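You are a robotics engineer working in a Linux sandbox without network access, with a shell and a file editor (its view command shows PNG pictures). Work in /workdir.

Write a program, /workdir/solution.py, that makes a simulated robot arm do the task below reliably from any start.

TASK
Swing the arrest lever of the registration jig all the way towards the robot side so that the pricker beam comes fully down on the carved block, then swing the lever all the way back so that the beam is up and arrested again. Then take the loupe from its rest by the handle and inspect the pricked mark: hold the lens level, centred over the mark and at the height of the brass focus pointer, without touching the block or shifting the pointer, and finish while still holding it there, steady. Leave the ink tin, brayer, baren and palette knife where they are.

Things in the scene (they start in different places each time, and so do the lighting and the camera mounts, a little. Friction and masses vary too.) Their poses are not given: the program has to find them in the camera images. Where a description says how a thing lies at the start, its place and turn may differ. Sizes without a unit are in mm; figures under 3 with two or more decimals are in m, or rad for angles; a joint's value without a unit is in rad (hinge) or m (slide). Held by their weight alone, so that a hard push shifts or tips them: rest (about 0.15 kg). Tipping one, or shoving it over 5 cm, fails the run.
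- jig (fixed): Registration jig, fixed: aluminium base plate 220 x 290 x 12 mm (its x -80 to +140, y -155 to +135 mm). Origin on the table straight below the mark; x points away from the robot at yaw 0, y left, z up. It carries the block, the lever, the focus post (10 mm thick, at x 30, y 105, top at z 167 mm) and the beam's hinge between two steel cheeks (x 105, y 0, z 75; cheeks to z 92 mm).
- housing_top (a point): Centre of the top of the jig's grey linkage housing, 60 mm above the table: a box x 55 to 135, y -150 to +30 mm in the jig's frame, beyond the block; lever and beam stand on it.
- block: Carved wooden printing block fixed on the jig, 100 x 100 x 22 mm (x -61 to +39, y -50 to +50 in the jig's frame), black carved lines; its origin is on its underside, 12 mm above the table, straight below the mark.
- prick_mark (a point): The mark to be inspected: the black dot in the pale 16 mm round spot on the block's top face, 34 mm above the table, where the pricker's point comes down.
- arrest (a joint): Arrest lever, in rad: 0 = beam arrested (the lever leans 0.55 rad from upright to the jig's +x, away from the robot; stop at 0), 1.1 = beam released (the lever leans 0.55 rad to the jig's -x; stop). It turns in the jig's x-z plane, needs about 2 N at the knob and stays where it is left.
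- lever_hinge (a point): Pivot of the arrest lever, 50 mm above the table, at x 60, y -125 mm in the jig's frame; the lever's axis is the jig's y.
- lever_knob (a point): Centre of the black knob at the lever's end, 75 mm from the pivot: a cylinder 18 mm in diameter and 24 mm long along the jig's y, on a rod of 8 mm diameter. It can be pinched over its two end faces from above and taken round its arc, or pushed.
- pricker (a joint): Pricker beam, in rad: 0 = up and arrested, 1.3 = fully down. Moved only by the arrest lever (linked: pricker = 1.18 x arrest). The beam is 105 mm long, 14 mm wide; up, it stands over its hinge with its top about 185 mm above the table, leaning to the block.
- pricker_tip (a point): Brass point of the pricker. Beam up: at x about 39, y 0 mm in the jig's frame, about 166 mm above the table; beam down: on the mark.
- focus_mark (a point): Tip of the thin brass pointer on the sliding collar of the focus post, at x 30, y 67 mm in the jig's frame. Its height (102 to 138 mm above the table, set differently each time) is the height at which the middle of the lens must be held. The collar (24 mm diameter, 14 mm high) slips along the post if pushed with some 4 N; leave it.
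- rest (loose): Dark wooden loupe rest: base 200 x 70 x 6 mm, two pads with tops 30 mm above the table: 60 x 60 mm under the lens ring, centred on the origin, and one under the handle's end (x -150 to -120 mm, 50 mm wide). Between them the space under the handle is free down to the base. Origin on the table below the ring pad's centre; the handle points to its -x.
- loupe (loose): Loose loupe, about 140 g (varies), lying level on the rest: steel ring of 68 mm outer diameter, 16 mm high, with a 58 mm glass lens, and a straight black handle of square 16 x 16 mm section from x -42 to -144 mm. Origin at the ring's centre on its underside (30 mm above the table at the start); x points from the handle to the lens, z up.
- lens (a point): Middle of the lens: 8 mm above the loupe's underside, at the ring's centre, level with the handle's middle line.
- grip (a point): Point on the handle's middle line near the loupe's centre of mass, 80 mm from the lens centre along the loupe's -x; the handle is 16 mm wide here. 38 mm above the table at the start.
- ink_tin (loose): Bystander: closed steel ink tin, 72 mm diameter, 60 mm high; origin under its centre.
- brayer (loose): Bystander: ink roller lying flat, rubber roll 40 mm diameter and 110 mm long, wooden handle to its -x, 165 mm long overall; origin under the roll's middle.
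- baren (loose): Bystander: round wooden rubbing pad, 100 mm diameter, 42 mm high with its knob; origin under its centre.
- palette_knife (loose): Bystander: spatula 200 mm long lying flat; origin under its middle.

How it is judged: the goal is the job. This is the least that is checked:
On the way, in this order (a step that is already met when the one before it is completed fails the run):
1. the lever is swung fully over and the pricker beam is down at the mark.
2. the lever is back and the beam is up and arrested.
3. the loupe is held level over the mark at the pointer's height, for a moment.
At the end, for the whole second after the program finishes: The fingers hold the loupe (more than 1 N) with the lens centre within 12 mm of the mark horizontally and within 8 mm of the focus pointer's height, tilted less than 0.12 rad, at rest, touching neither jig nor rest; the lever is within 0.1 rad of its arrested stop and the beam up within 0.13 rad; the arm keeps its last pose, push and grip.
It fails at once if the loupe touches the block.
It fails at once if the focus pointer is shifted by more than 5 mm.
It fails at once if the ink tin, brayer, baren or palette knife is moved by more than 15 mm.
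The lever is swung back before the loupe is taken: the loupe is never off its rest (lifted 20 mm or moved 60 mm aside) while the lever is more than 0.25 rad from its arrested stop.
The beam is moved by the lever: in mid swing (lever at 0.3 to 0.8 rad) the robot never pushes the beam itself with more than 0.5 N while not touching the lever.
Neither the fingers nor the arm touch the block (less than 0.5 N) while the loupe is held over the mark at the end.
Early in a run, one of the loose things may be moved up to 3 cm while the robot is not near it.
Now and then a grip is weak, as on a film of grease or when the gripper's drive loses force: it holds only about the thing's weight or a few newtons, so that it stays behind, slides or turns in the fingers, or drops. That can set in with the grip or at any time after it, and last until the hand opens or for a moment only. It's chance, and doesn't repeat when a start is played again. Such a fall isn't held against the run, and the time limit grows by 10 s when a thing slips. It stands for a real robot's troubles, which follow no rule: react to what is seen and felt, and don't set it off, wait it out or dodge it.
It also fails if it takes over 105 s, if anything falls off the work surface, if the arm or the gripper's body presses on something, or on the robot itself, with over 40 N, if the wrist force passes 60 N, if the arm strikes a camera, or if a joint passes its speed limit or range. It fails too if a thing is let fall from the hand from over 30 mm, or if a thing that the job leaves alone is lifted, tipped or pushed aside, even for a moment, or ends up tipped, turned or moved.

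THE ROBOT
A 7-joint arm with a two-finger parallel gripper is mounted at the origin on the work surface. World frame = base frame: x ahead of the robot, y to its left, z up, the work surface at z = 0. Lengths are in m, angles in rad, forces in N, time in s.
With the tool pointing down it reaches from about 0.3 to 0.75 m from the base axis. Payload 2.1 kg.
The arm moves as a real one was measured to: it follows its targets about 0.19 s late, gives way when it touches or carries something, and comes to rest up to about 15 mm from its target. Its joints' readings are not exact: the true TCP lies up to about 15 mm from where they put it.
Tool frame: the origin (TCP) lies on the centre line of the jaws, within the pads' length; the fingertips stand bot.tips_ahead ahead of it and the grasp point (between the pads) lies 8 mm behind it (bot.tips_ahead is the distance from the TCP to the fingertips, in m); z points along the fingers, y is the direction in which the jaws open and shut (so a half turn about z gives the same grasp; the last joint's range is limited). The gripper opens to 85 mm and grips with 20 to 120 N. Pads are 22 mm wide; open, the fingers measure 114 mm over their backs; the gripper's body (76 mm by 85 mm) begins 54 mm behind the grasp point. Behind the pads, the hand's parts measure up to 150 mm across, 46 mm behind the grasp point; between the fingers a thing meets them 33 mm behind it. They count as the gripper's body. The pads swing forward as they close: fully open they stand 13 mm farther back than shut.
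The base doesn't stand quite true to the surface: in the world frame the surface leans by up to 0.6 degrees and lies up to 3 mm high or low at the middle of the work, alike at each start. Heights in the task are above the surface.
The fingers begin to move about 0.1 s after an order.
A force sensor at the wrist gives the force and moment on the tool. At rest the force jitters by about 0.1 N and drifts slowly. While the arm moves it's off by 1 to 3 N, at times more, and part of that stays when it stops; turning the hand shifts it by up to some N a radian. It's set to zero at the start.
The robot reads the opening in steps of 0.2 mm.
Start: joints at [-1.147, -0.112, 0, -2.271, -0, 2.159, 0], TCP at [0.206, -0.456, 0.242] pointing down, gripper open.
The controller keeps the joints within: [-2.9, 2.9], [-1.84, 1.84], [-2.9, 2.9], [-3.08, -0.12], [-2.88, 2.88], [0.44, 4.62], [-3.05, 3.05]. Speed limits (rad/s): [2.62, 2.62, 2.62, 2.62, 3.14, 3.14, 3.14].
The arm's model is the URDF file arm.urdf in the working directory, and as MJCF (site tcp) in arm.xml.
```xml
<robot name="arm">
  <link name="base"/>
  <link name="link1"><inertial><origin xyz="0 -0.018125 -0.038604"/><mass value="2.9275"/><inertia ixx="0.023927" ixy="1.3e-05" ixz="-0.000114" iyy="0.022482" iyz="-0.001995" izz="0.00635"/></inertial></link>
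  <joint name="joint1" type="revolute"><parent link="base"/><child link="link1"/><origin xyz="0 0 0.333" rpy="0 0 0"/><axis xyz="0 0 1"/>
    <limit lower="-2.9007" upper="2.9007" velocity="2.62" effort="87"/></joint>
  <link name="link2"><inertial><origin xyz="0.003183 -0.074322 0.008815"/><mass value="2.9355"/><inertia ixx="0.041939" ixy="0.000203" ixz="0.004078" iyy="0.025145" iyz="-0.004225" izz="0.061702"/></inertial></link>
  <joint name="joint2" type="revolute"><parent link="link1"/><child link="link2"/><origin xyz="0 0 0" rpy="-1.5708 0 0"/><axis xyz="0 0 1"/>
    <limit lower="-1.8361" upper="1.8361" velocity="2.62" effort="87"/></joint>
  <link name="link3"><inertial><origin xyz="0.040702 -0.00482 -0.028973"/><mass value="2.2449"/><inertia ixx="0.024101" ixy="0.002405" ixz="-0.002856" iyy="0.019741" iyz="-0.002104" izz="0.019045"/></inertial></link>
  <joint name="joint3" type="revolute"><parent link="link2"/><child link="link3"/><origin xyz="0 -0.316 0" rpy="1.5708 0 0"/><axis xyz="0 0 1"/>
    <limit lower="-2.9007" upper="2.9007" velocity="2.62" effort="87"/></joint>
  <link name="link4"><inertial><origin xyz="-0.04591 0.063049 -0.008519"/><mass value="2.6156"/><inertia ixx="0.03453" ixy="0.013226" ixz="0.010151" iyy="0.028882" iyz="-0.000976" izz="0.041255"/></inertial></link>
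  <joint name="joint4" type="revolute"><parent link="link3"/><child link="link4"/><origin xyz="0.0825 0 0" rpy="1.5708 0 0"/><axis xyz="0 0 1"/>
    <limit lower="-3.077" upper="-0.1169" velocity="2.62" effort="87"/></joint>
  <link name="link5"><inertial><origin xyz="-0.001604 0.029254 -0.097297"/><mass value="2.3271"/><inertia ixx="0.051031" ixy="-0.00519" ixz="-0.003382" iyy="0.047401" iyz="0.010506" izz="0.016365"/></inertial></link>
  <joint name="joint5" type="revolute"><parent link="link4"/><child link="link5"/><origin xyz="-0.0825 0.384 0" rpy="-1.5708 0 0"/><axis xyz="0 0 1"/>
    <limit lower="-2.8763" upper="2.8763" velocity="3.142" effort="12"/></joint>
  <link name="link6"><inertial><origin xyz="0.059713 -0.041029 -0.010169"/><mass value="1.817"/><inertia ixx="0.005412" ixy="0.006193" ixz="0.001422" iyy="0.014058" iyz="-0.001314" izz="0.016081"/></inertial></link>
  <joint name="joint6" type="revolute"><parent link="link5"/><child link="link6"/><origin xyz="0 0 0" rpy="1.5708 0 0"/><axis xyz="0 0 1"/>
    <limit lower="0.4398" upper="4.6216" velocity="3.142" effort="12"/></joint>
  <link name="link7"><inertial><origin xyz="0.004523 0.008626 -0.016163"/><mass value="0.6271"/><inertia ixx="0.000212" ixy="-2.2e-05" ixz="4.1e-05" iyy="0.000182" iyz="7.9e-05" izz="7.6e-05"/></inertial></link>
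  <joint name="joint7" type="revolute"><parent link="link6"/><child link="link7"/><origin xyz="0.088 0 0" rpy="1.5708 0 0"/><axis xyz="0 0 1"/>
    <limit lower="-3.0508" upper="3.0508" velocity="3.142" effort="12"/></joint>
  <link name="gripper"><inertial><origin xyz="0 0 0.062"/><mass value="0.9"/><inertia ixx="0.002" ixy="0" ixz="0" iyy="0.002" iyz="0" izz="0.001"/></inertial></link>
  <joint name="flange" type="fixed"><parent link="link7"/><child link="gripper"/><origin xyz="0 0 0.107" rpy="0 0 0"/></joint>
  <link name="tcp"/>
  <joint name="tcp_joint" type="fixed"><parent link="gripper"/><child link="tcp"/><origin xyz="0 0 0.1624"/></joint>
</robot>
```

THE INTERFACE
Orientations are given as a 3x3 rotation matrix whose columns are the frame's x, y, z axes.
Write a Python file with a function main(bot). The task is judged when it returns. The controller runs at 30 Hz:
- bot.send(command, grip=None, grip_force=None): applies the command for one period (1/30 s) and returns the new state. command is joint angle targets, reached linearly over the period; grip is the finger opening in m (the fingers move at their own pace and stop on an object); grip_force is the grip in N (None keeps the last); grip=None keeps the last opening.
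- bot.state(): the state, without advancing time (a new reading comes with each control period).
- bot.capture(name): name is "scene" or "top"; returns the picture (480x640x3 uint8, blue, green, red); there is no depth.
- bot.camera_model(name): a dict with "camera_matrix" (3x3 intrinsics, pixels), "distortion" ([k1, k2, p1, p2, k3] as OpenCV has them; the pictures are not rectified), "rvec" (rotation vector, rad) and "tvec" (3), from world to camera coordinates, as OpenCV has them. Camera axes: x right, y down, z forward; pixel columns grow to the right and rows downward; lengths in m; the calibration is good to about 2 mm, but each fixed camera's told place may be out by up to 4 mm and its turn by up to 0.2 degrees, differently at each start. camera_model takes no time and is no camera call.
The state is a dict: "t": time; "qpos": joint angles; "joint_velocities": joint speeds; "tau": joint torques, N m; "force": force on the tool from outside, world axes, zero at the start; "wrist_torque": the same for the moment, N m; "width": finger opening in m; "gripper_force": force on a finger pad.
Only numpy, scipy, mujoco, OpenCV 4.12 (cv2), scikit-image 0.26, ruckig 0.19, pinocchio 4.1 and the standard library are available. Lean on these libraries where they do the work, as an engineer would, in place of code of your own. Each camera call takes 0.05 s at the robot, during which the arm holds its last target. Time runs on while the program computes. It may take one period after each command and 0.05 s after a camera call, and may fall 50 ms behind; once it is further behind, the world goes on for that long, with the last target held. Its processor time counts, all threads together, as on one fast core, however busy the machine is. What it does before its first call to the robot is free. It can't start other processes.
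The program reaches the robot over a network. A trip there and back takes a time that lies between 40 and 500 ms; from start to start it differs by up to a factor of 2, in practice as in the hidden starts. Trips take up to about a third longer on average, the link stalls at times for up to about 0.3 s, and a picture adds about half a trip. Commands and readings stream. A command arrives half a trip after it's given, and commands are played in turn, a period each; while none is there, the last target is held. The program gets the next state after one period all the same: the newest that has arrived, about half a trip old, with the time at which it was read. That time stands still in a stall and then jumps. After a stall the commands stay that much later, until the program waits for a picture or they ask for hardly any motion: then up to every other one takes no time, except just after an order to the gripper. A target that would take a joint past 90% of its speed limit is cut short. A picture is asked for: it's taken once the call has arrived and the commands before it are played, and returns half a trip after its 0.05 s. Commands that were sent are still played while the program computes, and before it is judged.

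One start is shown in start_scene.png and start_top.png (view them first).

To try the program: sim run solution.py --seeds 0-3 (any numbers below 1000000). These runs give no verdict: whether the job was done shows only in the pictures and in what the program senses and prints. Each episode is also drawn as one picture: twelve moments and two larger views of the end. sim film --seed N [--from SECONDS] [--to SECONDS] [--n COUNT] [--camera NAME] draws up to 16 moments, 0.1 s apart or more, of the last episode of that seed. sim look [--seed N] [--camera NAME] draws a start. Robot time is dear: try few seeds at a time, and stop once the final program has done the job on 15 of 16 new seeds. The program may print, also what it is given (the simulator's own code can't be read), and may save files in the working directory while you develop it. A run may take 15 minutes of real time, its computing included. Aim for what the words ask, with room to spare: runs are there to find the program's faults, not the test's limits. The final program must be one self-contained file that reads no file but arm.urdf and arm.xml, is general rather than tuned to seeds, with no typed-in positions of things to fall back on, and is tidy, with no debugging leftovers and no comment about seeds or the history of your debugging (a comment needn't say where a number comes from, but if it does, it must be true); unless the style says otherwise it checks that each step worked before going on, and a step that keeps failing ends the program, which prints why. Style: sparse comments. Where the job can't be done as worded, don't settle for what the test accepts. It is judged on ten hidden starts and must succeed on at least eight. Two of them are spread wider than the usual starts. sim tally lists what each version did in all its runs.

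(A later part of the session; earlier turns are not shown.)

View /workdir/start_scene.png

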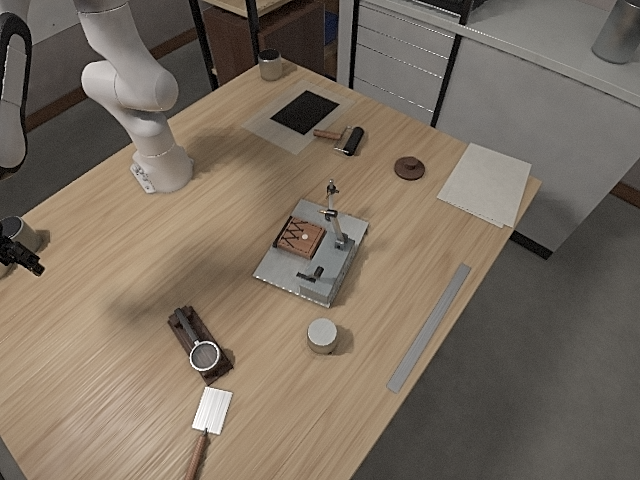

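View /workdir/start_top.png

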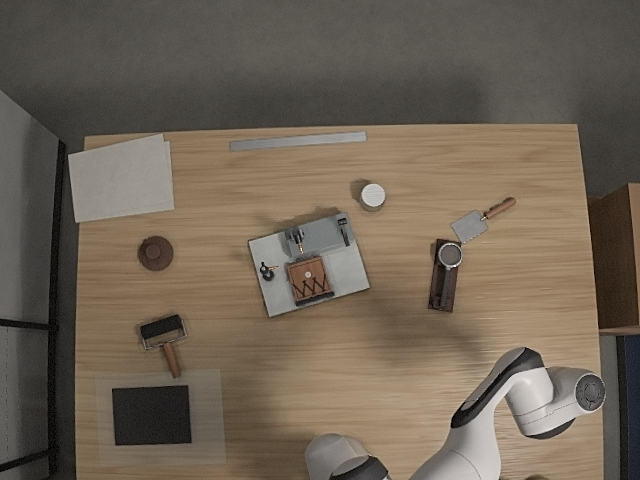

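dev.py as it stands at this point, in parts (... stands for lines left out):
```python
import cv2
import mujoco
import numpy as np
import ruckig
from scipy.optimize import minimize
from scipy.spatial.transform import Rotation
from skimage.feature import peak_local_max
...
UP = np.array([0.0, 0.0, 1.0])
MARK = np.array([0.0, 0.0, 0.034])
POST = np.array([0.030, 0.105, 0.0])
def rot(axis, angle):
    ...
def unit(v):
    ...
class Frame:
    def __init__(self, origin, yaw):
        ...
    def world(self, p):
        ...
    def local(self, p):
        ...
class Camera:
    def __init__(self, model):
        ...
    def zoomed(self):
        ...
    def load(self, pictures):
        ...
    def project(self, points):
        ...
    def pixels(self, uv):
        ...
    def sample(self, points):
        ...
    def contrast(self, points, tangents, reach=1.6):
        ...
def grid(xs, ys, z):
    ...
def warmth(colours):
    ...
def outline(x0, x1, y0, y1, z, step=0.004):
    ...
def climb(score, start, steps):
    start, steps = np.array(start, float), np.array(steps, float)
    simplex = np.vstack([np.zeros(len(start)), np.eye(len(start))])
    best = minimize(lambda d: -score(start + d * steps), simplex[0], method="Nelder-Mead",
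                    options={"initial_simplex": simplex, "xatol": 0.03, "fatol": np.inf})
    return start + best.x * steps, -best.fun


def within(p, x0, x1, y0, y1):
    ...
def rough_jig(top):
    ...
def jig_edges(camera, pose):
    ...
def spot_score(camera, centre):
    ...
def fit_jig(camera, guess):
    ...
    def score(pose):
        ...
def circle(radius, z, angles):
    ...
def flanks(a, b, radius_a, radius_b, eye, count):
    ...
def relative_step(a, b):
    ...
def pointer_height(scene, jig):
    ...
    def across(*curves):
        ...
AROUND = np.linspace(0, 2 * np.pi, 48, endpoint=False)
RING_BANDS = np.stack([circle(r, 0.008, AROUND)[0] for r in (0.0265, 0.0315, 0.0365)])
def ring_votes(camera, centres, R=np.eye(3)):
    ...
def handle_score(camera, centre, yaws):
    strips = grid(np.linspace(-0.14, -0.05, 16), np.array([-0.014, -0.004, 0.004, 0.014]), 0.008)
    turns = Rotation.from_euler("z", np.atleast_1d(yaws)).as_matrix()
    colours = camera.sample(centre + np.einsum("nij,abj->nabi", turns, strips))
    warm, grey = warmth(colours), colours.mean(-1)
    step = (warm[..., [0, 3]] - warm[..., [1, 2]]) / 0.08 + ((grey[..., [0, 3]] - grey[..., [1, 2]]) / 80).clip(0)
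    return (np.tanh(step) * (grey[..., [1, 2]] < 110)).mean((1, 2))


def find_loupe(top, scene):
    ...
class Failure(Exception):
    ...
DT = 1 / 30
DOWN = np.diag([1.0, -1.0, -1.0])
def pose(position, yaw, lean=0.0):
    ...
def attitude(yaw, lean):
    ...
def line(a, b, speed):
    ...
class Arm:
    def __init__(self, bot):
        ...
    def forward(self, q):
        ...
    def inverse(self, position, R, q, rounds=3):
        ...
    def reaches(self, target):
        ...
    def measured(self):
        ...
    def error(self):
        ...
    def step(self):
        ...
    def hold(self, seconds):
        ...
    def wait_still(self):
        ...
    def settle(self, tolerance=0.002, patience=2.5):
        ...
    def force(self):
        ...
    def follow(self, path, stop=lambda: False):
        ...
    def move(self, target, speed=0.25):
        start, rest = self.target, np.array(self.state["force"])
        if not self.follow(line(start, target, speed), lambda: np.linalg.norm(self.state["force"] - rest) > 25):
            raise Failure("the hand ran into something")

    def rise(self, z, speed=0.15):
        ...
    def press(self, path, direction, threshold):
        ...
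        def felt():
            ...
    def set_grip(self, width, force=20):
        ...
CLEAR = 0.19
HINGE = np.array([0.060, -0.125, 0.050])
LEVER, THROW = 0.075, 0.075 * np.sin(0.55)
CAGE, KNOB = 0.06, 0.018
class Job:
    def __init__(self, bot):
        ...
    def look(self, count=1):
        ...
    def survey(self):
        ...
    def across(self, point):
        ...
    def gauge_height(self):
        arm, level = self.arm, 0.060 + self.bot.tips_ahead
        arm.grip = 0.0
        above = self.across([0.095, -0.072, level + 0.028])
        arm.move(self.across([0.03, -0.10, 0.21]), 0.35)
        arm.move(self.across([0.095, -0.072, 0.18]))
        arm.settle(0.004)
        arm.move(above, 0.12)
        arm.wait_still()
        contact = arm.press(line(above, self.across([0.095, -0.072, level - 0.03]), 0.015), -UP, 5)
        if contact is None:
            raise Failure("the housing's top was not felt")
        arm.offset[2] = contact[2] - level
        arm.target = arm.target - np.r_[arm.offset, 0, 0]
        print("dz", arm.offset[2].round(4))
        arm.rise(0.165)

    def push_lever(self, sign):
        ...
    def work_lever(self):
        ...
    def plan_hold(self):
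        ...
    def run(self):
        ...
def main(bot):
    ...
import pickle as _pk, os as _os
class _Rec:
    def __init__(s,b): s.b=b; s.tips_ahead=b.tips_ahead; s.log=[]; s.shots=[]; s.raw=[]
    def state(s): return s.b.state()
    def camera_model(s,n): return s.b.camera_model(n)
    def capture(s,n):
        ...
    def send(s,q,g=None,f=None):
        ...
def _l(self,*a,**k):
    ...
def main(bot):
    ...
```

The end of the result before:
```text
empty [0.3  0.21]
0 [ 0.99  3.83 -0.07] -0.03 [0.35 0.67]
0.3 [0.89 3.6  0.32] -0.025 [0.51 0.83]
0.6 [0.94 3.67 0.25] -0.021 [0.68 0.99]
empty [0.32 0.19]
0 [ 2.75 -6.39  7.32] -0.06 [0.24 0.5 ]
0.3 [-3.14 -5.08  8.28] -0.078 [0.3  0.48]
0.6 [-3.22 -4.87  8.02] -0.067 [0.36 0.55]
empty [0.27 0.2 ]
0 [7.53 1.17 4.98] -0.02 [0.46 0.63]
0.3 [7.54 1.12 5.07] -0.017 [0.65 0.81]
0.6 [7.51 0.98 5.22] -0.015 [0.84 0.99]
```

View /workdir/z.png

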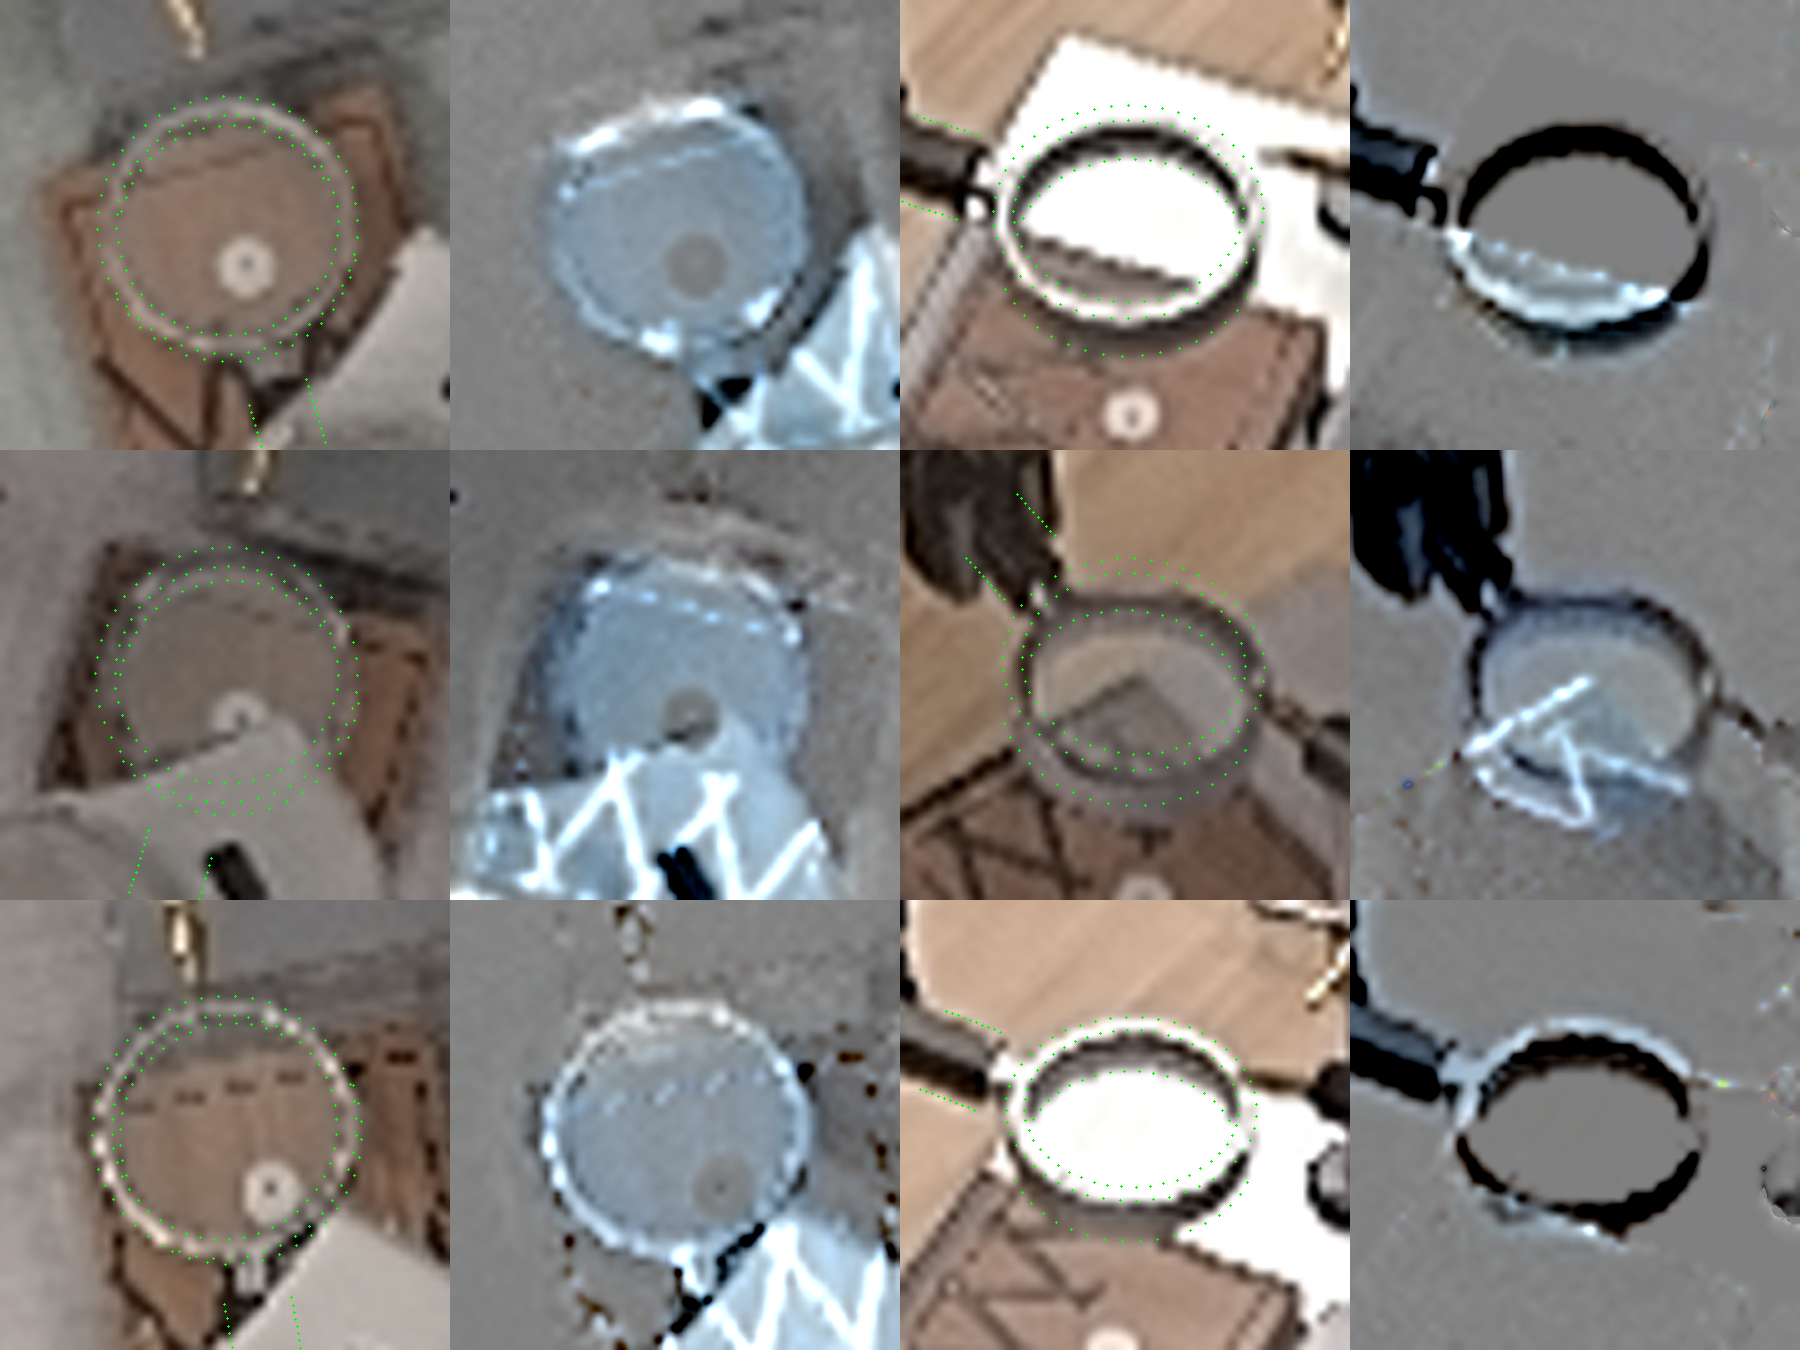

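```bash
cd /workdir; cat > solution.py <<'E'
"""Work the jig's arrest lever, then hold the loupe over the pricked mark."""
import copy

import cv2
import mujoco
import numpy as np
import ruckig
from scipy.optimize import minimize
from scipy.spatial.transform import Rotation
from skimage.feature import peak_local_max

cv2.setNumThreads(1)

DT = 1 / 30
UP = np.array([0.0, 0.0, 1.0])
DOWN = np.diag([1.0, -1.0, -1.0])
AROUND = np.linspace(0, 2 * np.pi, 48, endpoint=False)

# The jig, in its own frame.
PLATE = (-0.080, 0.140, -0.155, 0.135)
BLOCK = (-0.061, 0.039, -0.050, 0.050)
HOUSING = (0.055, 0.135, -0.150, 0.030)
HOUSING_TOP = 0.060
MARK = np.array([0.0, 0.0, 0.034])
POST = np.array([0.030, 0.105, 0.0])
BEAM_HINGE = np.array([0.105, 0.0, 0.075])
BEAM_DOWN = 1.3
LEVER_HINGE = np.array([0.060, -0.125, 0.050])
LEVER_LENGTH, LEVER_LEAN = 0.075, 0.55
THROW = LEVER_LENGTH * np.sin(LEVER_LEAN)
KNOB_DIAMETER, KNOB_LENGTH = 0.018, 0.024

GRIP_TO_LENS = 0.080
LENS_ON_REST, LENS_ON_TABLE = 0.038, 0.008

PAD_WIDTH = 0.022
CAGE_OPENING = 0.070
LOUPE_GRIP_FORCE = 70
TRAVEL_HEIGHT, CARRY_HEIGHT = 0.21, 0.145
LAST_REGRASP_TIME = 76


class Failure(Exception):
    pass


class Slip(Exception):
    pass


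# Geometry

def rot(axis, angle):
    return Rotation.from_euler(axis, angle).as_matrix()


def attitude(yaw, pitch):
    """A positive pitch raises the x axis."""
    return Rotation.from_euler("ZY", [yaw, -pitch]).as_matrix()


def angles_of(R):
    return np.arctan2(R[1, 0], R[0, 0]), np.arcsin(R[2, 0])


def unit(v):
    return v / np.linalg.norm(v, axis=-1, keepdims=True)


def grid(xs, ys, z):
    return np.stack(np.broadcast_arrays(xs[:, None], ys[None, :], z), -1)


def within(p, box, margin=0.0):
    x, y = p[..., 0], p[..., 1]
    return (x > box[0] - margin) & (x < box[1] + margin) & (y > box[2] - margin) & (y < box[3] + margin)


class Frame:
    def __init__(self, origin, yaw, pitch=0.0):
        self.origin, self.yaw, self.pitch = np.array(origin, float), yaw, pitch
        self.R = attitude(yaw, pitch)

    def world(self, p):
        return np.asarray(p) @ self.R.T + self.origin

    def local(self, p):
        return (np.asarray(p) - self.origin) @ self.R


# Model curves, each as (points, tangents)

def join(curves):
    return [np.vstack(part) for part in zip(*curves)]


def segment(a, b, count):
    return np.linspace(a, b, count), np.tile(unit(np.subtract(b, a)), (count, 1))


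def circle(radius, z, angles=AROUND):
    c, s = np.cos(angles), np.sin(angles)
    return np.stack([radius * c, radius * s, z + 0 * c], -1), np.stack([-s, c, 0 * c], -1)


def outline(box, z, spacing):
    x0, x1, y0, y1 = box
    corners = np.array([[x0, y0, z], [x1, y0, z], [x1, y1, z], [x0, y1, z], [x0, y0, z]])
    return join(segment(a, b, int(np.linalg.norm(b - a) / spacing)) for a, b in zip(corners, corners[1:]))


def flanks(a, b, radius_a, radius_b, eye, count):
    """The two silhouette lines of a cone from a to b."""
    side = unit(np.cross(np.subtract(b, a), eye))
    return join([segment(a + radius_a * side, b + radius_b * side, count),
                 segment(b - radius_b * side, a - radius_a * side, count)])


# Vision

class Camera:
    """Keeps the latest picture, undistorted and at twice its size."""

    def __init__(self, bot, name):
        self.bot, self.name, self.image = bot, name, None
        model = bot.camera_model(name)
        K = np.array(model["camera_matrix"], float)
        zoomed = np.diag([2.0, 2.0, 1.0]) @ K
        R = cv2.Rodrigues(np.array(model["rvec"], float))[0]
        self.centre, self.projection = -R.T @ np.ravel(model["tvec"]), zoomed @ R
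        self.maps = cv2.initUndistortRectifyMap(K, np.array(model["distortion"], float), None, zoomed,
                                                (1280, 960), cv2.CV_32FC1)

    def capture(self, count=1):
        mean = np.mean([self.bot.capture(self.name) for _ in range(count)], axis=0, dtype=np.float32)
        self.image = cv2.remap(mean, *self.maps, cv2.INTER_CUBIC).clip(0, 255)

    def project(self, points):
        h = (points - self.centre) @ self.projection.T
        return h[..., :2] / h[..., 2:]

    def pixels(self, uv):
        rows = uv.reshape(-1, uv.shape[-2], 2).astype(np.float32)
        colours = cv2.remap(self.image, rows, None, cv2.INTER_LINEAR, borderMode=cv2.BORDER_REPLICATE)
        return colours.reshape(uv.shape[:-1] + (3,))

    def sample(self, points):
        return self.pixels(self.project(points))

    def across(self, points, tangents, reach=1.6):
        """The colours just outside and just inside a curve."""
        uv = self.project(points)
        normal = unit(self.project(points + 1e-3 * tangents) - uv)[..., ::-1] * [-reach, reach]
        return self.pixels(uv + normal), self.pixels(uv - normal)


def warmth(colours):
    return (colours[..., 2] - colours[..., 0]) / (colours.sum(-1) + 30)


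def brighter(a, b):
    return 3 * (a - b).mean(-1) / (a + b + 40).mean(-1)


def edge(a, b):
    return np.abs(warmth(a) - warmth(b)) / 0.12 + np.abs(brighter(a, b)) / 0.75


def climb(score, start, steps):
    simplex = np.vstack([np.zeros(len(steps)), np.eye(len(steps))])
    best = minimize(lambda d: -score(start + d * steps), simplex[0], method="Nelder-Mead",
                    options={"initial_simplex": simplex, "xatol": 0.03, "fatol": np.inf})
    return start + best.x * steps, -best.fun


def rough_jig(top):
    """Match the grey plate with the wooden block on it; returns (x, y, yaw) and the match."""
    cell, half = 0.005, 44
    xs, ys = np.arange(0.05, 1.0, cell), np.arange(-0.55, 0.65, cell)
    view = (warmth(top.sample(grid(xs, ys, 0.02))) / 0.1).clip(0, 1).astype(np.float32)
    span = np.arange(-half, half + 1) * cell
    found = []
    for yaw in np.arange(-1.2, 1.21, 0.05):
        p = grid(span, span, 0.0) @ rot("z", yaw)
        grey, used = within(p, PLATE) & ~within(p, BLOCK), within(p, PLATE, 0.025)
        template = used * (grey[used].mean() - grey)
        match = cv2.matchTemplate(view, (template / template.clip(0).sum()).astype(np.float32), cv2.TM_CCORR)
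        _, value, _, (j, i) = cv2.minMaxLoc(match)
        found.append((np.array([xs[i + half], ys[j + half], yaw]), value))
    return max(found, key=lambda f: f[1])


def fit_jig(camera, guess):
    """Refine (x, y, yaw) on the edges of plate and block and on the pale spot."""
    points, tangents = join([outline(PLATE, 0.012, 0.004), outline(BLOCK, MARK[2], 0.002)])
    eye = Frame([*guess[:2], 0], guess[2]).local(camera.centre)
    seen = np.ones(len(points), bool)
    for z in np.linspace(0.036, HOUSING_TOP, 5):
        seen &= ~within(points + (eye - points) * (z - points[:, 2:]) / (eye[2] - points[:, 2:]), HOUSING, 0.002)
    spot = MARK + np.stack([circle(r, 0.0)[0] for r in (0.005, 0.0065, 0.0095, 0.011)])

    def score(x):
        jig = Frame([*x[:2], 0], x[2])
        a, b = camera.across(jig.world(points[seen]), tangents[seen] @ jig.R.T)
        edges = np.tanh(np.abs(warmth(a) - warmth(b)) / 0.05 + np.abs(a - b).mean(-1) / 60).mean()
        blue = camera.sample(jig.world(spot))[..., 0]
        return edges + (blue[:2].mean() - blue[2:].mean()) / 150

    near = np.arange(-0.018, 0.0181, 0.003)
    return climb(score, max((guess + [dx, dy, 0] for dx in near for dy in near), key=score), [0.002, 0.002, 0.02])


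def pointer_height(scene, jig):
    """Slide a model of the collar, its screw and the pointer along the post."""
    eye = jig.local(scene.centre) - POST - 0.12 * UP
    facing = np.arctan2(eye[1], eye[0])
    heights = np.arange(0.098, 0.1421, 0.0005)

    def across(points, tangents):
        return scene.across(jig.world(points + POST + heights[:, None, None] * UP), tangents @ jig.R.T)

    arc = np.linspace(0.5, 1.3, 6)
    behind, face = across(*circle(0.0115, 0.007, facing + np.pi + np.r_[arc, -arc]))
    terms = [(warmth(behind) - warmth(face)) / 0.15 + brighter(behind, face).clip(0),
             -brighter(*across(*circle(0.012, 0.007, facing + np.linspace(-1.2, 1.2, 8)))),
             brighter(*across(*circle(0.0115, -0.007, facing + np.linspace(-1.2, 1.2, 14)))),
             brighter(*across(*flanks([0.014, 0, 0], [0.022, 0, 0], 0.0035, 0.0035, eye, 6))),
             0.8 * edge(*across(*flanks([0, -0.014, 0], [0, -0.034, 0], 0.003, 0.0015, eye, 9)))]
    score = np.tanh(np.hstack(terms)).mean(1)
    return heights[score.argmax()], score.max()


def beam_angle(scene, jig, expected):
    """The beam's angle; the expected one wins only where the picture leaves it open."""
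    eye = jig.local(scene.centre) - BEAM_HINGE

    def score(angle):
        R = rot("y", BEAM_DOWN - angle)
        points, tangents = join([flanks([-0.025, 0, 0], [-0.092, 0, 0], 0.007, 0.007, eye @ R, 20),
                                 flanks([-0.105, 0, 0.008], [-0.105, 0, -0.012], 0.007, 0.007, eye @ R, 6)])
        strength = np.tanh(edge(*scene.across(jig.world(points @ R.T + BEAM_HINGE), tangents @ (jig.R @ R).T, 2.5)))
        return strength.mean() + 0.06 * (abs(angle - expected) < 0.09)

    return max(np.linspace(0, BEAM_DOWN, 53), key=score)


RING_BANDS = np.stack([circle(r, 0.008)[0] for r in (0.0265, 0.0315, 0.0365)])


def ring_score(camera, centres, R):
    blue = camera.sample(centres[..., None, None, :] + RING_BANDS @ R.T)[..., 0]
    ring = blue[..., 1:2, :]
    return np.tanh(3 * (ring - blue[..., ::2, :]) / (ring + 20)).clip(-0.2).mean((-2, -1))


def loupe_edges(eye):
    facing = np.arctan2(eye[1], eye[0]) + np.linspace(-1.2, 1.2, 18)
    near = 0.008 * np.sign(eye[1])
    return join([circle(0.034, 0.008), circle(0.029, 0.008),
                 circle(0.034, -0.008, facing), circle(0.029, -0.008, facing + np.pi),
                 segment([-0.045, near, -0.008], [-0.062, near, -0.008], 10),
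                 segment([-0.045, -near, 0.008], [-0.062, -near, 0.008], 10)])


def fit_lens(cameras, guess, backgrounds=None, span=0.016):
    """Stereo fit of the lens centre and pitch; edges that are also in the backgrounds are discounted."""
    edges = [loupe_edges(guess.local(camera.centre)) for camera in cameras]

    def view_score(k, centres, R):
        rims = centres[..., None, :] + edges[k][0] @ R.T, edges[k][1] @ R.T
        strength = edge(*cameras[k].across(*rims))
        if backgrounds:
            strength = (strength - 0.7 * edge(*backgrounds[k].across(*rims))).clip(0)
        ridge = 0.5 * ring_score(cameras[k], centres, R) if cameras[k].name == "top" else 0
        return np.tanh(strength).mean(-1) + ridge

    steps = np.arange(-span, span + 1e-6, 0.001)
    centres = guess.origin + np.stack(np.meshgrid(steps, steps, steps), -1).reshape(-1, 3)
    total = 0
    for k, camera in enumerate(cameras):
        pixel = np.rint(camera.project(centres)) @ [2000, 1]
        _, first, index = np.unique(pixel, return_index=True, return_inverse=True)
        total = total + view_score(k, centres[first], guess.R)[index]

    def scores(x):
        return [view_score(k, x[:3], attitude(guess.yaw, x[3])) for k in range(len(cameras))]

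    start = np.r_[centres[total.argmax()], guess.pitch]
    best, _ = climb(lambda x: sum(scores(x)), start, [0.001, 0.001, 0.0015, 0.05])
    return Frame(best[:3], guess.yaw, best[3]), scores(best)


def handle_score(camera, centre, yaws):
    strips = grid(np.linspace(-0.14, -0.05, 16), np.array([-0.014, -0.004, 0.004, 0.014]), 0.008)
    colours = camera.sample(centre + np.einsum("nij,abj->nabi", rot("z", yaws[:, None]), strips))
    beside, on = colours[..., [0, 3], :], colours[..., [1, 2], :]
    step = (warmth(beside) - warmth(on)) / 0.08 + ((beside - on).mean(-1) / 80).clip(0)
    return (np.tanh(step) * (on.mean(-1) < 110)).mean((1, 2))


def find_loupe(top, scene):
    cell = 0.002
    points = grid(np.arange(0.15, 0.9, cell), np.arange(-0.7, 0.45, cell), 0.035)
    view = np.log(top.sample(points)[..., 0] + 20)
    span = np.arange(-20, 21) * cell
    radius = np.hypot(span[:, None], span)
    inner, ring, outer = (cv2.filter2D(view, -1, band / band.sum()) for band in
                          (np.abs(radius - r) < 0.002 for r in (0.026, 0.0315, 0.037)))
    found = []
    yaws = np.arange(-np.pi, np.pi, 0.04)
    level = np.eye(3)
    for i, j in peak_local_max(np.minimum(ring - inner, ring - outer), min_distance=6, num_peaks=6):
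        ray = (points[i, j] - top.centre) / (points[i, j, 2] - top.centre[2])
        centres = points[i, j] + np.arange(-0.03, 0.03, 0.002)[:, None] * ray - 0.008 * UP
        start = centres[ring_score(scene, centres, level).argmax()]
        centre, quality = climb(lambda c: (ring_score(top, c, level) + ring_score(scene, c, level)) / 2, start, [0.002] * 3)
        handle = (handle_score(top, centre, yaws) + handle_score(scene, centre, yaws)) / 2
        found.append((Frame(centre, yaws[handle.argmax()]), min(quality, handle.max())))
    return max(found, key=lambda f: f[1])


# Motion. A pose is (x, y, z, yaw, lean) of the TCP; a positive lean tips the wrist backwards.

def pose(position, yaw, lean=0.0):
    return np.r_[position, yaw, lean]


def at_height(target, z):
    return np.r_[target[:2], z, target[3:]]


def line(a, b, speed):
    length = max(np.linalg.norm(b[:3] - a[:3]) / speed, abs(b[3] - a[3]) / 1.0, abs(b[4] - a[4]) / 0.5, 1e-3)
    limits = ruckig.InputParameter(1)
    limits.target_position = [length]
    limits.max_velocity, limits.max_acceleration, limits.max_jerk = [1.0], [3.0], [20.0]
    profile = ruckig.Trajectory(1)
    ruckig.Ruckig(1).calculate(limits, profile)
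    times = np.linspace(0, profile.duration, int(profile.duration / DT) + 2)[1:]
    return [a + (b - a) * profile.at_time(t)[0][0] / length for t in times]


class Arm:
    def __init__(self, bot):
        self.bot = bot
        self.model = mujoco.MjModel.from_xml_path("arm.xml")
        self.data = mujoco.MjData(self.model)
        self.state = bot.state()
        self.q = np.array(self.state["qpos"], float)
        self.offset = np.zeros(3)  # TCP by the joint readings minus TCP by the cameras
        self.trim = np.zeros(6)  # extra command against friction and sag
        self.grip, self.grip_force = 0.085, 20
        self.lag = 0.7
        position, R = self.measured()
        self.target = pose(position, *angles_of(R))

    def forward(self, q):
        self.data.qpos[:] = q
        mujoco.mj_kinematics(self.model, self.data)
        return self.data.site_xpos[0].copy(), self.data.site_xmat[0].reshape(3, 3) @ DOWN

    def inverse(self, position, R, q, rounds=3):
        q, jacobian, free = q.copy(), np.zeros((6, 7)), [0, 1, 3, 4, 5, 6]
        for _ in range(rounds):
            at, facing = self.forward(q)
            mujoco.mj_comPos(self.model, self.data)
            mujoco.mj_jacSite(self.model, self.data, jacobian[:3], jacobian[3:], 0)
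            error = np.r_[position - at, cv2.Rodrigues(R @ facing.T)[0].ravel()]
            J = jacobian[:, free]
            q[free] += np.linalg.solve(J.T @ J + 1e-4 * np.eye(6), J.T @ error).clip(-0.3, 0.3)
        return q

    def reaches(self, target):
        azimuth, position = np.arctan2(target[1], target[0]), target[:3] + self.offset
        start = np.array([azimuth, 0.3, 0, -2.2, 0, 2.5, azimuth - target[3]])
        q = self.inverse(position, attitude(*target[3:]), start, 20)
        low, high = self.model.jnt_range.T
        return np.linalg.norm(self.forward(q)[0] - position) < 1e-3 and np.all((q > low + 0.1) & (q < high - 0.1))

    def measured(self):
        position, R = self.forward(self.state["qpos"])
        return position - self.offset, R

    def recalibrate(self, shift):
        self.offset = self.offset + shift
        self.target = self.target - np.r_[shift, 0, 0]

    def step(self):
        R = cv2.Rodrigues(self.trim[3:])[0] @ attitude(*self.target[3:])
        q = self.inverse(self.target[:3] + self.offset + self.trim[:3], R, self.q)
        low, high = self.model.jnt_range.T
        self.q = np.clip(self.q + (q - self.q).clip(-0.06, 0.06), low + 0.04, high - 0.04)
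        self.state = self.bot.send(self.q, self.grip, self.grip_force)

    def hold(self, seconds):
        for _ in range(round(seconds / DT)):
            self.step()

    def wait_until_steady(self, read, tolerance):
        self.hold(self.lag)
        readings = {}
        for _ in range(60):
            self.step()
            readings[self.state["t"]] = read()
            recent = list(readings.values())[-5:]
            if len(recent) == 5 and np.linalg.norm(recent[-1] - recent[0]) < tolerance:
                return

    def wait_still(self):
        self.wait_until_steady(lambda: self.measured()[0], 0.0006)

    def set_grip(self, width, force=20):
        self.grip, self.grip_force = width, force
        self.wait_until_steady(lambda: self.state["width"], 0.0003)

    def settle(self, tolerance, patience=2.0):
        self.wait_still()
        most = np.repeat([0.02, 0.06], 3)
        for _ in range(round(patience / DT)):
            position, R = self.measured()
            error = np.r_[self.target[:3] - position, cv2.Rodrigues(attitude(*self.target[3:]) @ R.T)[0].ravel()]
            if np.linalg.norm(error[:3]) < tolerance and np.linalg.norm(error[3:]) < 12 * tolerance:
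                return
            self.trim = (self.trim + error * DT * 0.7 / self.lag).clip(-most, most)
            self.step()

    def follow(self, path, stop):
        """Returns False if stop() cut the path short."""
        for target in path:
            self.trim *= np.exp(-np.linalg.norm(target[:3] - self.target[:3]) / 0.2)
            self.target = target
            self.step()
            if stop():
                return False
        return True

    def move(self, target, speed=0.3, check=lambda: None):
        before = np.array(self.state["force"])

        def blocked():
            check()
            return np.linalg.norm(self.state["force"] - before) > 22

        if not self.follow(line(self.target, target, speed), blocked):
            self.target = np.r_[self.measured()[0], self.target[3:]]
            self.step()
            raise Failure("the hand ran into something")

    def rise(self, z):
        self.move(at_height(self.target, max(z, self.target[2])), 0.2)

    def press(self, path, direction, threshold):
        """Follow the path until it is resisted; returns the TCP's position there, or None."""
        before = np.array(self.state["force"])
        free = self.follow(path + path[-1:] * round(self.lag / DT),
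                           lambda: (before - self.state["force"]) @ direction > threshold)
        return None if free else self.measured()[0]


class Job:
    def __init__(self, bot):
        self.tips_ahead = bot.tips_ahead
        self.arm = Arm(bot)
        self.home = self.arm.target
        self.top, self.scene = self.cameras = [Camera(bot, name) for name in ("top", "scene")]
        self.jig = self.focus = self.backgrounds = None
        # The grasp: hand pose at pick-up, lens in the hand's frame, lean at which the loupe is level.
        self.pick_pose = self.held = self.level_lean = self.hold_yaw = None

    def run(self):
        self.survey()
        self.touch_off()
        down, up = self.swing(-1), self.swing(1)
        self.arm.recalibrate(self.jig.R[:, 0] * (down + up) / 2)
        for _ in range(5):
            try:
                self.pick_up(self.locate_loupe())
                self.bring_over_mark()
                self.centre_lens()
                return
            except Slip as slip:
                print(f"{self.arm.state['t']:.0f} s: {slip}; taking it again")
                self.let_go()
        raise Failure("the loupe keeps slipping")

    def look(self, count=1):
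        for camera in self.cameras:
            camera.capture(count)
        self.arm.step()

    def survey(self):
        for _ in range(3):
            start = self.arm.state["t"]
            self.look(2)
            self.arm.lag = float(np.clip((self.arm.state["t"] - start) / 4 + 0.2, 0.35, 0.9))
            guess, match = rough_jig(self.top)
            above, _ = fit_jig(self.top, guess)
            aslant, _ = fit_jig(self.scene, above)
            if match < 0.4 or abs(aslant[2] - above[2]) > 0.04:
                continue
            # Shift both cameras so that they agree on the mark.
            shift = np.r_[(aslant - above)[:2] / 2, 0]
            self.top.centre = self.top.centre + shift
            self.scene.centre = self.scene.centre - shift
            self.jig = Frame(np.r_[above[:2], 0] + shift, above[2])
            self.focus, match = pointer_height(self.scene, self.jig)
            if match > 0.2:
                self.backgrounds = [copy.copy(camera) for camera in self.cameras]
                print(f"mark at {self.jig.origin[:2].round(3)}, pointer at {self.focus * 1000:.1f} mm")
                return
        raise Failure("the jig or its focus pointer was not found")

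    def park(self):
        """Clear both cameras' view of the jig and of the table to its right."""
        self.arm.rise(TRAVEL_HEIGHT)
        self.arm.move(pose([0.34, 0.04, 0.23], 0.0), 0.35)
        self.arm.hold(0.3)

    # Lever

    def jig_pose(self, point):
        """Hand upright, jaws opening along the jig's x."""
        return pose(self.jig.world(point), self.jig.yaw - np.pi / 2)

    def cage_pose(self, knob_x, slack=0.0, y=0.0):
        rise = np.sqrt(LEVER_LENGTH ** 2 - min(abs(knob_x), THROW) ** 2)
        return self.jig_pose(LEVER_HINGE + [knob_x + slack, y, rise - 0.007])

    def feel(self, start, axis, expected, what):
        """Probe along a jig axis, towards minus, and correct the arm's readings by the contact."""
        arm, direction = self.arm, self.jig.R[:, axis]
        for aside in (0.0, 0.01, -0.01):
            begin = np.add(start, [aside, 0, 0])
            end = np.where(np.arange(3) == axis, expected - 0.028, begin)
            arm.move(self.jig_pose(begin), 0.15)
            arm.settle(0.005, 1.0)
            contact = arm.press(line(arm.target, self.jig_pose(end), 0.016), -direction, 6)
            miss = np.inf if contact is None else self.jig.local(contact)[axis] - expected
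            if abs(miss) < 0.024:
                return arm.recalibrate(miss * direction)
            arm.move(self.jig_pose(begin), 0.1)
        raise Failure(f"{what} was not felt")

    def touch_off(self):
        """Find the hand's true height and side offset, then put a finger on either side of the knob."""
        arm, x, y = self.arm, LEVER_HINGE[0] + THROW, -0.076
        on_housing = HOUSING_TOP + self.tips_ahead
        on_knob = (KNOB_LENGTH + PAD_WIDTH) / 2
        arm.grip = 0.012
        arm.move(self.jig_pose([x - 0.02, y - 0.01, TRAVEL_HEIGHT]), 0.35)
        arm.move(self.jig_pose([x, y, 0.17]))
        self.feel([x, y, on_housing + 0.028], 2, on_housing, "the housing's top")
        self.feel([x, y, 0.114], 1, LEVER_HINGE[1] + on_knob, "the knob's end")
        arm.move(self.cage_pose(THROW, y=on_knob + 0.008), 0.1)
        arm.set_grip(CAGE_OPENING)
        arm.move(self.cage_pose(THROW), 0.06)

    def push_lever(self, sign):
        """Push the knob round its arc to the stop; returns how far off along x the stop was felt."""
        arm = self.arm
        arm.wait_still()
        slack = sign * (CAGE_OPENING - KNOB_DIAMETER) / 2
        x = self.jig.local(arm.target[:3])[0] - LEVER_HINGE[0] - slack
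        path, speed = [], 0.0
        while sign * x < THROW + 0.035:
            wanted = 0.05 if sign * x < THROW - 0.012 else 0.016
            speed += np.clip(wanted - speed, -0.005, 0.005)
            x += sign * speed * DT
            path.append(self.cage_pose(x, slack))
        contact = arm.press(path, sign * self.jig.R[:, 0], 10)
        if contact is None:
            return np.inf
        knob_x = self.jig.local(contact)[0] - LEVER_HINGE[0] - slack
        arm.move(self.cage_pose(knob_x, slack * 0.6), 0.08)
        return knob_x - sign * THROW

    def swing(self, sign):
        arm, goal = self.arm, BEAM_DOWN if sign < 0 else 0.0
        for _ in range(3):
            miss = self.push_lever(sign)
            if sign > 0:
                self.park()
            self.look()
            angle = beam_angle(self.scene, self.jig, goal)
            if abs(miss) < 0.025 and abs(angle - goal) < 0.11:
                print(f"{arm.state['t']:.0f} s: lever at its stop, beam seen at {angle:.2f} rad")
                return miss
            cage = self.cage_pose(LEVER_LENGTH * np.sin(LEVER_LEAN * (1 - 2 * angle / BEAM_DOWN)))
            arm.rise(TRAVEL_HEIGHT)
            arm.move(at_height(cage, TRAVEL_HEIGHT))
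            arm.move(at_height(cage, 0.155))
            arm.settle(0.003)
            arm.move(cage, 0.05)
        raise Failure("the lever does not reach its stop")

    # Loupe

    def locate_loupe(self):
        for attempt in range(3):
            if attempt:
                self.arm.move(self.home, 0.35)
                self.arm.wait_still()
                self.look(2)
            loupe, match = find_loupe(self.top, self.scene)
            if match > 0.35:
                return loupe
        raise Failure("the loupe was not found")

    def hold_pose(self):
        R = attitude(self.hold_yaw, self.level_lean)
        return pose(self.jig.world([0, 0, self.focus]) - R @ self.held, self.hold_yaw, self.level_lean)

    def plan_grasp(self, loupe):
        """Lean the hand back as far as reach allows, so that the top camera sees the ring."""
        in_fingers = np.array([0, 0, 0.008])
        for turn in (0.0, 0.4, 0.8):
            for lean in (0.34, 0.27, 0.2, 0.13, 0.06, 0.0):
                self.hold_yaw, self.level_lean = self.jig.yaw + turn, lean
                self.held = in_fingers + attitude(0, -lean) @ [GRIP_TO_LENS, 0, 0]
                angles = loupe.yaw, loupe.pitch + lean
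                grasp = pose(loupe.origin - attitude(*angles) @ self.held, *angles)
                if self.arm.reaches(grasp) and self.arm.reaches(self.hold_pose()):
                    return grasp
        raise Failure("the loupe or the mark is out of reach")

    def pick_up(self, loupe):
        arm, seen_at = self.arm, loupe.origin[2]
        on_table = seen_at < 0.018
        if on_table:
            loupe.origin[2] = LENS_ON_TABLE
        elif abs(seen_at - LENS_ON_REST) < 0.014:
            loupe.origin[2] = LENS_ON_REST
        grasp = self.plan_grasp(loupe)
        arm.grip, arm.grip_force = 0.052, 20
        arm.move(at_height(grasp, 0.18), 0.35)
        arm.move(at_height(grasp, grasp[2] + 0.04), 0.2)
        arm.settle(0.004)
        contact = arm.press(line(arm.target, grasp, 0.02 if on_table else 0.04), -UP, 6)
        if contact is not None:
            arm.move(at_height(grasp, contact[2] + 0.008), 0.05)
        arm.settle(0.0025)
        arm.set_grip(0.0, LOUPE_GRIP_FORCE)
        position, R = arm.measured()
        self.pick_pose = pose(position, *arm.target[3:])
        self.held = (loupe.origin - position) @ R * [1, 0, 1]
        self.level_lean = angles_of(R)[1] - loupe.pitch
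        if not 0.012 < arm.state["width"] < 0.02:
            raise Slip("the handle is not between the pads")
        self.carry(at_height(arm.target, arm.target[2] + 0.025), 0.06)
        arm.wait_still()
        held, _, clear = self.see_loupe()
        if not clear or abs(held[2] - self.held[2] - (seen_at - loupe.origin[2])) > 0.01:
            raise Slip("the loupe did not rise with the hand")

    def time_to_regrasp(self):
        return self.arm.state["t"] < LAST_REGRASP_TIME

    def check_grip(self):
        if self.arm.state["width"] < 0.01:
            raise Slip("the loupe has left the fingers")
        if self.arm.state["gripper_force"] < 12 and self.time_to_regrasp():
            raise Slip("the grip has gone weak")

    def carry(self, target, speed):
        self.arm.move(target, speed, self.check_grip)

    def see_loupe(self, count=1):
        """The lens in the hand's frame, the loupe's turn in the fingers, and whether both were seen clearly."""
        self.look(count)
        self.check_grip()
        position, R = self.arm.measured()
        yaw, lean = angles_of(R)
        expected = Frame(position + R @ self.held, yaw, lean - self.level_lean)
        over_jig = within(self.jig.local(expected.origin), BLOCK)
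        lens, (above, aslant) = fit_lens(self.cameras, expected, self.backgrounds if over_jig else None)
        return (lens.origin - position) @ R, lens.pitch - expected.pitch, aslant > 0.33

    def entry_pose(self):
        target = self.hold_pose()
        return at_height(target + np.r_[self.jig.R @ [-0.04, -0.13, 0], 0, 0], CARRY_HEIGHT)

    def bring_over_mark(self):
        self.carry(at_height(self.arm.target, CARRY_HEIGHT), 0.15)
        self.carry(self.entry_pose(), 0.22)
        self.carry(self.hold_pose(), 0.14)

    def centre_lens(self):
        arm, goal = self.arm, self.jig.world([0, 0, self.focus])
        for attempt in range(8):
            arm.settle(0.0015)
            held, turn, clear = self.see_loupe(2)
            shift = held - self.held
            # A turn in the fingers shows both in the ring's outline and in its height.
            turn = (turn + shift[2] / GRIP_TO_LENS) / 2
            slipped = abs(turn) > 0.065 or np.linalg.norm(shift) > 0.016
            if not clear or (slipped and self.time_to_regrasp()):
                raise Slip("the loupe has moved in the fingers")
            if slipped:
                self.level_lean -= turn
            steady = attempt > 0 and not slipped and np.linalg.norm(shift) < 0.004
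            self.held = held - shift / 2 if steady else held
            position, R = arm.measured()
            miss = position + R @ self.held - goal
            tilt = angles_of(R)[1] - self.level_lean
            if steady and np.linalg.norm(miss) < 0.002 + 0.0005 * attempt and abs(tilt) < 0.04:
                print(f"{arm.state['t']:.0f} s: lens held {(miss * 1000).round(1)} mm from its goal")
                return
            self.carry(self.hold_pose(), 0.04)
        raise Failure("the lens does not come to rest over the mark")

    def let_go(self):
        """Put a loupe that is still held back where it was taken, open, and look again."""
        arm, pick = self.arm, self.pick_pose

        def holding():
            return arm.state["width"] > 0.01

        if holding() and np.linalg.norm(arm.target[:2] - pick[:2]) > 0.02:
            if within(self.jig.local(arm.target[:3]), PLATE, 0.05):
                arm.move(self.entry_pose(), 0.14)
            arm.move(at_height(pick, CARRY_HEIGHT), 0.22)
        if holding() and arm.target[2] > pick[2] + 0.005:
            arm.move(at_height(pick, min(arm.target[2], pick[2] + 0.045)), 0.15)
            arm.wait_still()
            contact = arm.press(line(arm.target, pick, 0.03), -UP, 7)
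            if contact is not None:
                arm.move(at_height(pick, contact[2]), 0.05)
        if holding():
            arm.set_grip(min(arm.state["width"] + 0.03, 0.085))
        self.park()
        self.look()


def main(bot):
    try:
        Job(bot).run()
    except Failure as why:
        print("Stopped:", why)
E
cat >> hook.py <<'E'
_fit=fit_lens
def fit_lens(cameras,guess,*a,**k):
    l,s=_fit(cameras,guess,*a,**k)
    print('  fit',((l.origin-guess.origin)@guess.R*1e3).round(1),'pitch %.3f exp %.3f'%(l.pitch,guess.pitch),np.round(s,2))
    return l,s
_rc=Arm.recalibrate
def _r(self,s):
    print('  cal',(s*1e3).round(1),'t %.1f'%self.state['t']);_rc(self,s)
Arm.recalibrate=_r
_pg=Job.plan_grasp
def _p(self,l):
    g=_pg(self,l);print('  grasp',g.round(3),'t %.1f lag %.2f'%(self.arm.state['t'],self.arm.lag));return g
Job.plan_grasp=_p
_fl=find_loupe
def find_loupe(*a):
    r=_fl(*a);print('  loupe',r[0].origin.round(3),'%.2f %.2f match %.2f'%(r[0].yaw,r[0].pitch,r[1]));return r
E
cat solution.py hook.py > dev.py; for s in 4 8 11 20; do sim run dev.py --seeds $s; done
```

```text
seed 4: stopped at 1.52 s: the program stopped with an error, or used up its computing time (1.52 s)
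  peaks (forces smoothed over 0.04 s; joint_speed as a share of its limit): {'wrist_N': 0.06, 'joint_speed': 0.0}
  printed:
    Traceback (most recent call last):
      File "/workdir/dev.py", line 759, in main
        try: _main(r)
             ~~~~~^^^
      File "/workdir/dev.py", line 736, in main
        Job(bot).run()
        ~~~~~~~~~~~~^^
      File "/workdir/dev.py", line 471, in run
        self.survey()
        ~~~~~~~~~~~^^
      File "/workdir/dev.py", line 494, in survey
        self.look(2)
        ~~~~~~~~~^^^
      File "/workdir/dev.py", line 753, in _l
        self.bot.shots.append(dict(t=self.arm.state['t'],hand=self.arm.measured(),width=self.arm.state['width']))
        ^^^^^^^^
    AttributeError: 'Job' object has no attribute 'bot'
    
    During handling of the above exception, another exception occurred:
    
    Traceback (most recent call last):
      File "/workdir/dev.py", line 761, in main
        j=r.job
          ^^^^^
    AttributeError: '_Rec' object has no attribute 'job'
seed 4 drawn, picture: /workdir/pics/film_22_4.png
1 run
seed 8: stopped at 1.26 s: the program stopped with an error, or used up its computing time (1.26 s)
  peaks (forces smoothed over 0.04 s; joint_speed as a share of its limit): {'wrist_N': 0.06, 'joint_speed': 0.0}
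  printed:
    Traceback (most recent call last):
      File "/workdir/dev.py", line 759, in main
        try: _main(r)
             ~~~~~^^^
      File "/workdir/dev.py", line 736, in main
        Job(bot).run()
        ~~~~~~~~~~~~^^
      File "/workdir/dev.py", line 471, in run
        self.survey()
        ~~~~~~~~~~~^^
      File "/workdir/dev.py", line 494, in survey
        self.look(2)
        ~~~~~~~~~^^^
      File "/workdir/dev.py", line 753, in _l
        self.bot.shots.append(dict(t=self.arm.state['t'],hand=self.arm.measured(),width=self.arm.state['width']))
        ^^^^^^^^
    AttributeError: 'Job' object has no attribute 'bot'
    
    During handling of the above exception, another exception occurred:
    
    Traceback (most recent call last):
      File "/workdir/dev.py", line 761, in main
        j=r.job
          ^^^^^
    AttributeError: '_Rec' object has no attribute 'job'
seed 8 drawn, picture: /workdir/pics/film_23_8.png
1 run
seed 11: stopped at 1.25 s: the program stopped with an error, or used up its computing time (1.25 s)
  peaks (forces smoothed over 0.04 s; joint_speed as a share of its limit): {'wrist_N': 0.06, 'joint_speed': 0.0}
  printed:
    Traceback (most recent call last):
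      File "/workdir/dev.py", line 759, in main
        try: _main(r)
             ~~~~~^^^
      File "/workdir/dev.py", line 736, in main
        Job(bot).run()
        ~~~~~~~~~~~~^^
      File "/workdir/dev.py", line 471, in run
        self.survey()
        ~~~~~~~~~~~^^
      File "/workdir/dev.py", line 494, in survey
        self.look(2)
        ~~~~~~~~~^^^
      File "/workdir/dev.py", line 753, in _l
        self.bot.shots.append(dict(t=self.arm.state['t'],hand=self.arm.measured(),width=self.arm.state['width']))
        ^^^^^^^^
    AttributeError: 'Job' object has no attribute 'bot'
    
    During handling of the above exception, another exception occurred:
    
    Traceback (most recent call last):
      File "/workdir/dev.py", line 761, in main
        j=r.job
          ^^^^^
    AttributeError: '_Rec' object has no attribute 'job'
seed 11 drawn, picture: /workdir/pics/film_24_11.png
1 run
seed 20: stopped at 1.37 s: the program stopped with an error, or used up its computing time (1.37 s)
  peaks (forces smoothed over 0.04 s; joint_speed as a share of its limit): {'wrist_N': 0.06, 'joint_speed': 0.0}
  printed:
    Traceback (most recent call last):
      File "/workdir/dev.py", line 759, in main
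        try: _main(r)
             ~~~~~^^^
      File "/workdir/dev.py", line 736, in main
        Job(bot).run()
        ~~~~~~~~~~~~^^
      File "/workdir/dev.py", line 471, in run
        self.survey()
        ~~~~~~~~~~~^^
      File "/workdir/dev.py", line 494, in survey
        self.look(2)
        ~~~~~~~~~^^^
      File "/workdir/dev.py", line 753, in _l
        self.bot.shots.append(dict(t=self.arm.state['t'],hand=self.arm.measured(),width=self.arm.state['width']))
        ^^^^^^^^
    AttributeError: 'Job' object has no attribute 'bot'
    
    During handling of the above exception, another exception occurred:
    
    Traceback (most recent call last):
      File "/workdir/dev.py", line 761, in main
        j=r.job
          ^^^^^
    AttributeError: '_Rec' object has no attribute 'job'
seed 20 drawn, picture: /workdir/pics/film_25_20.png
1 run
```

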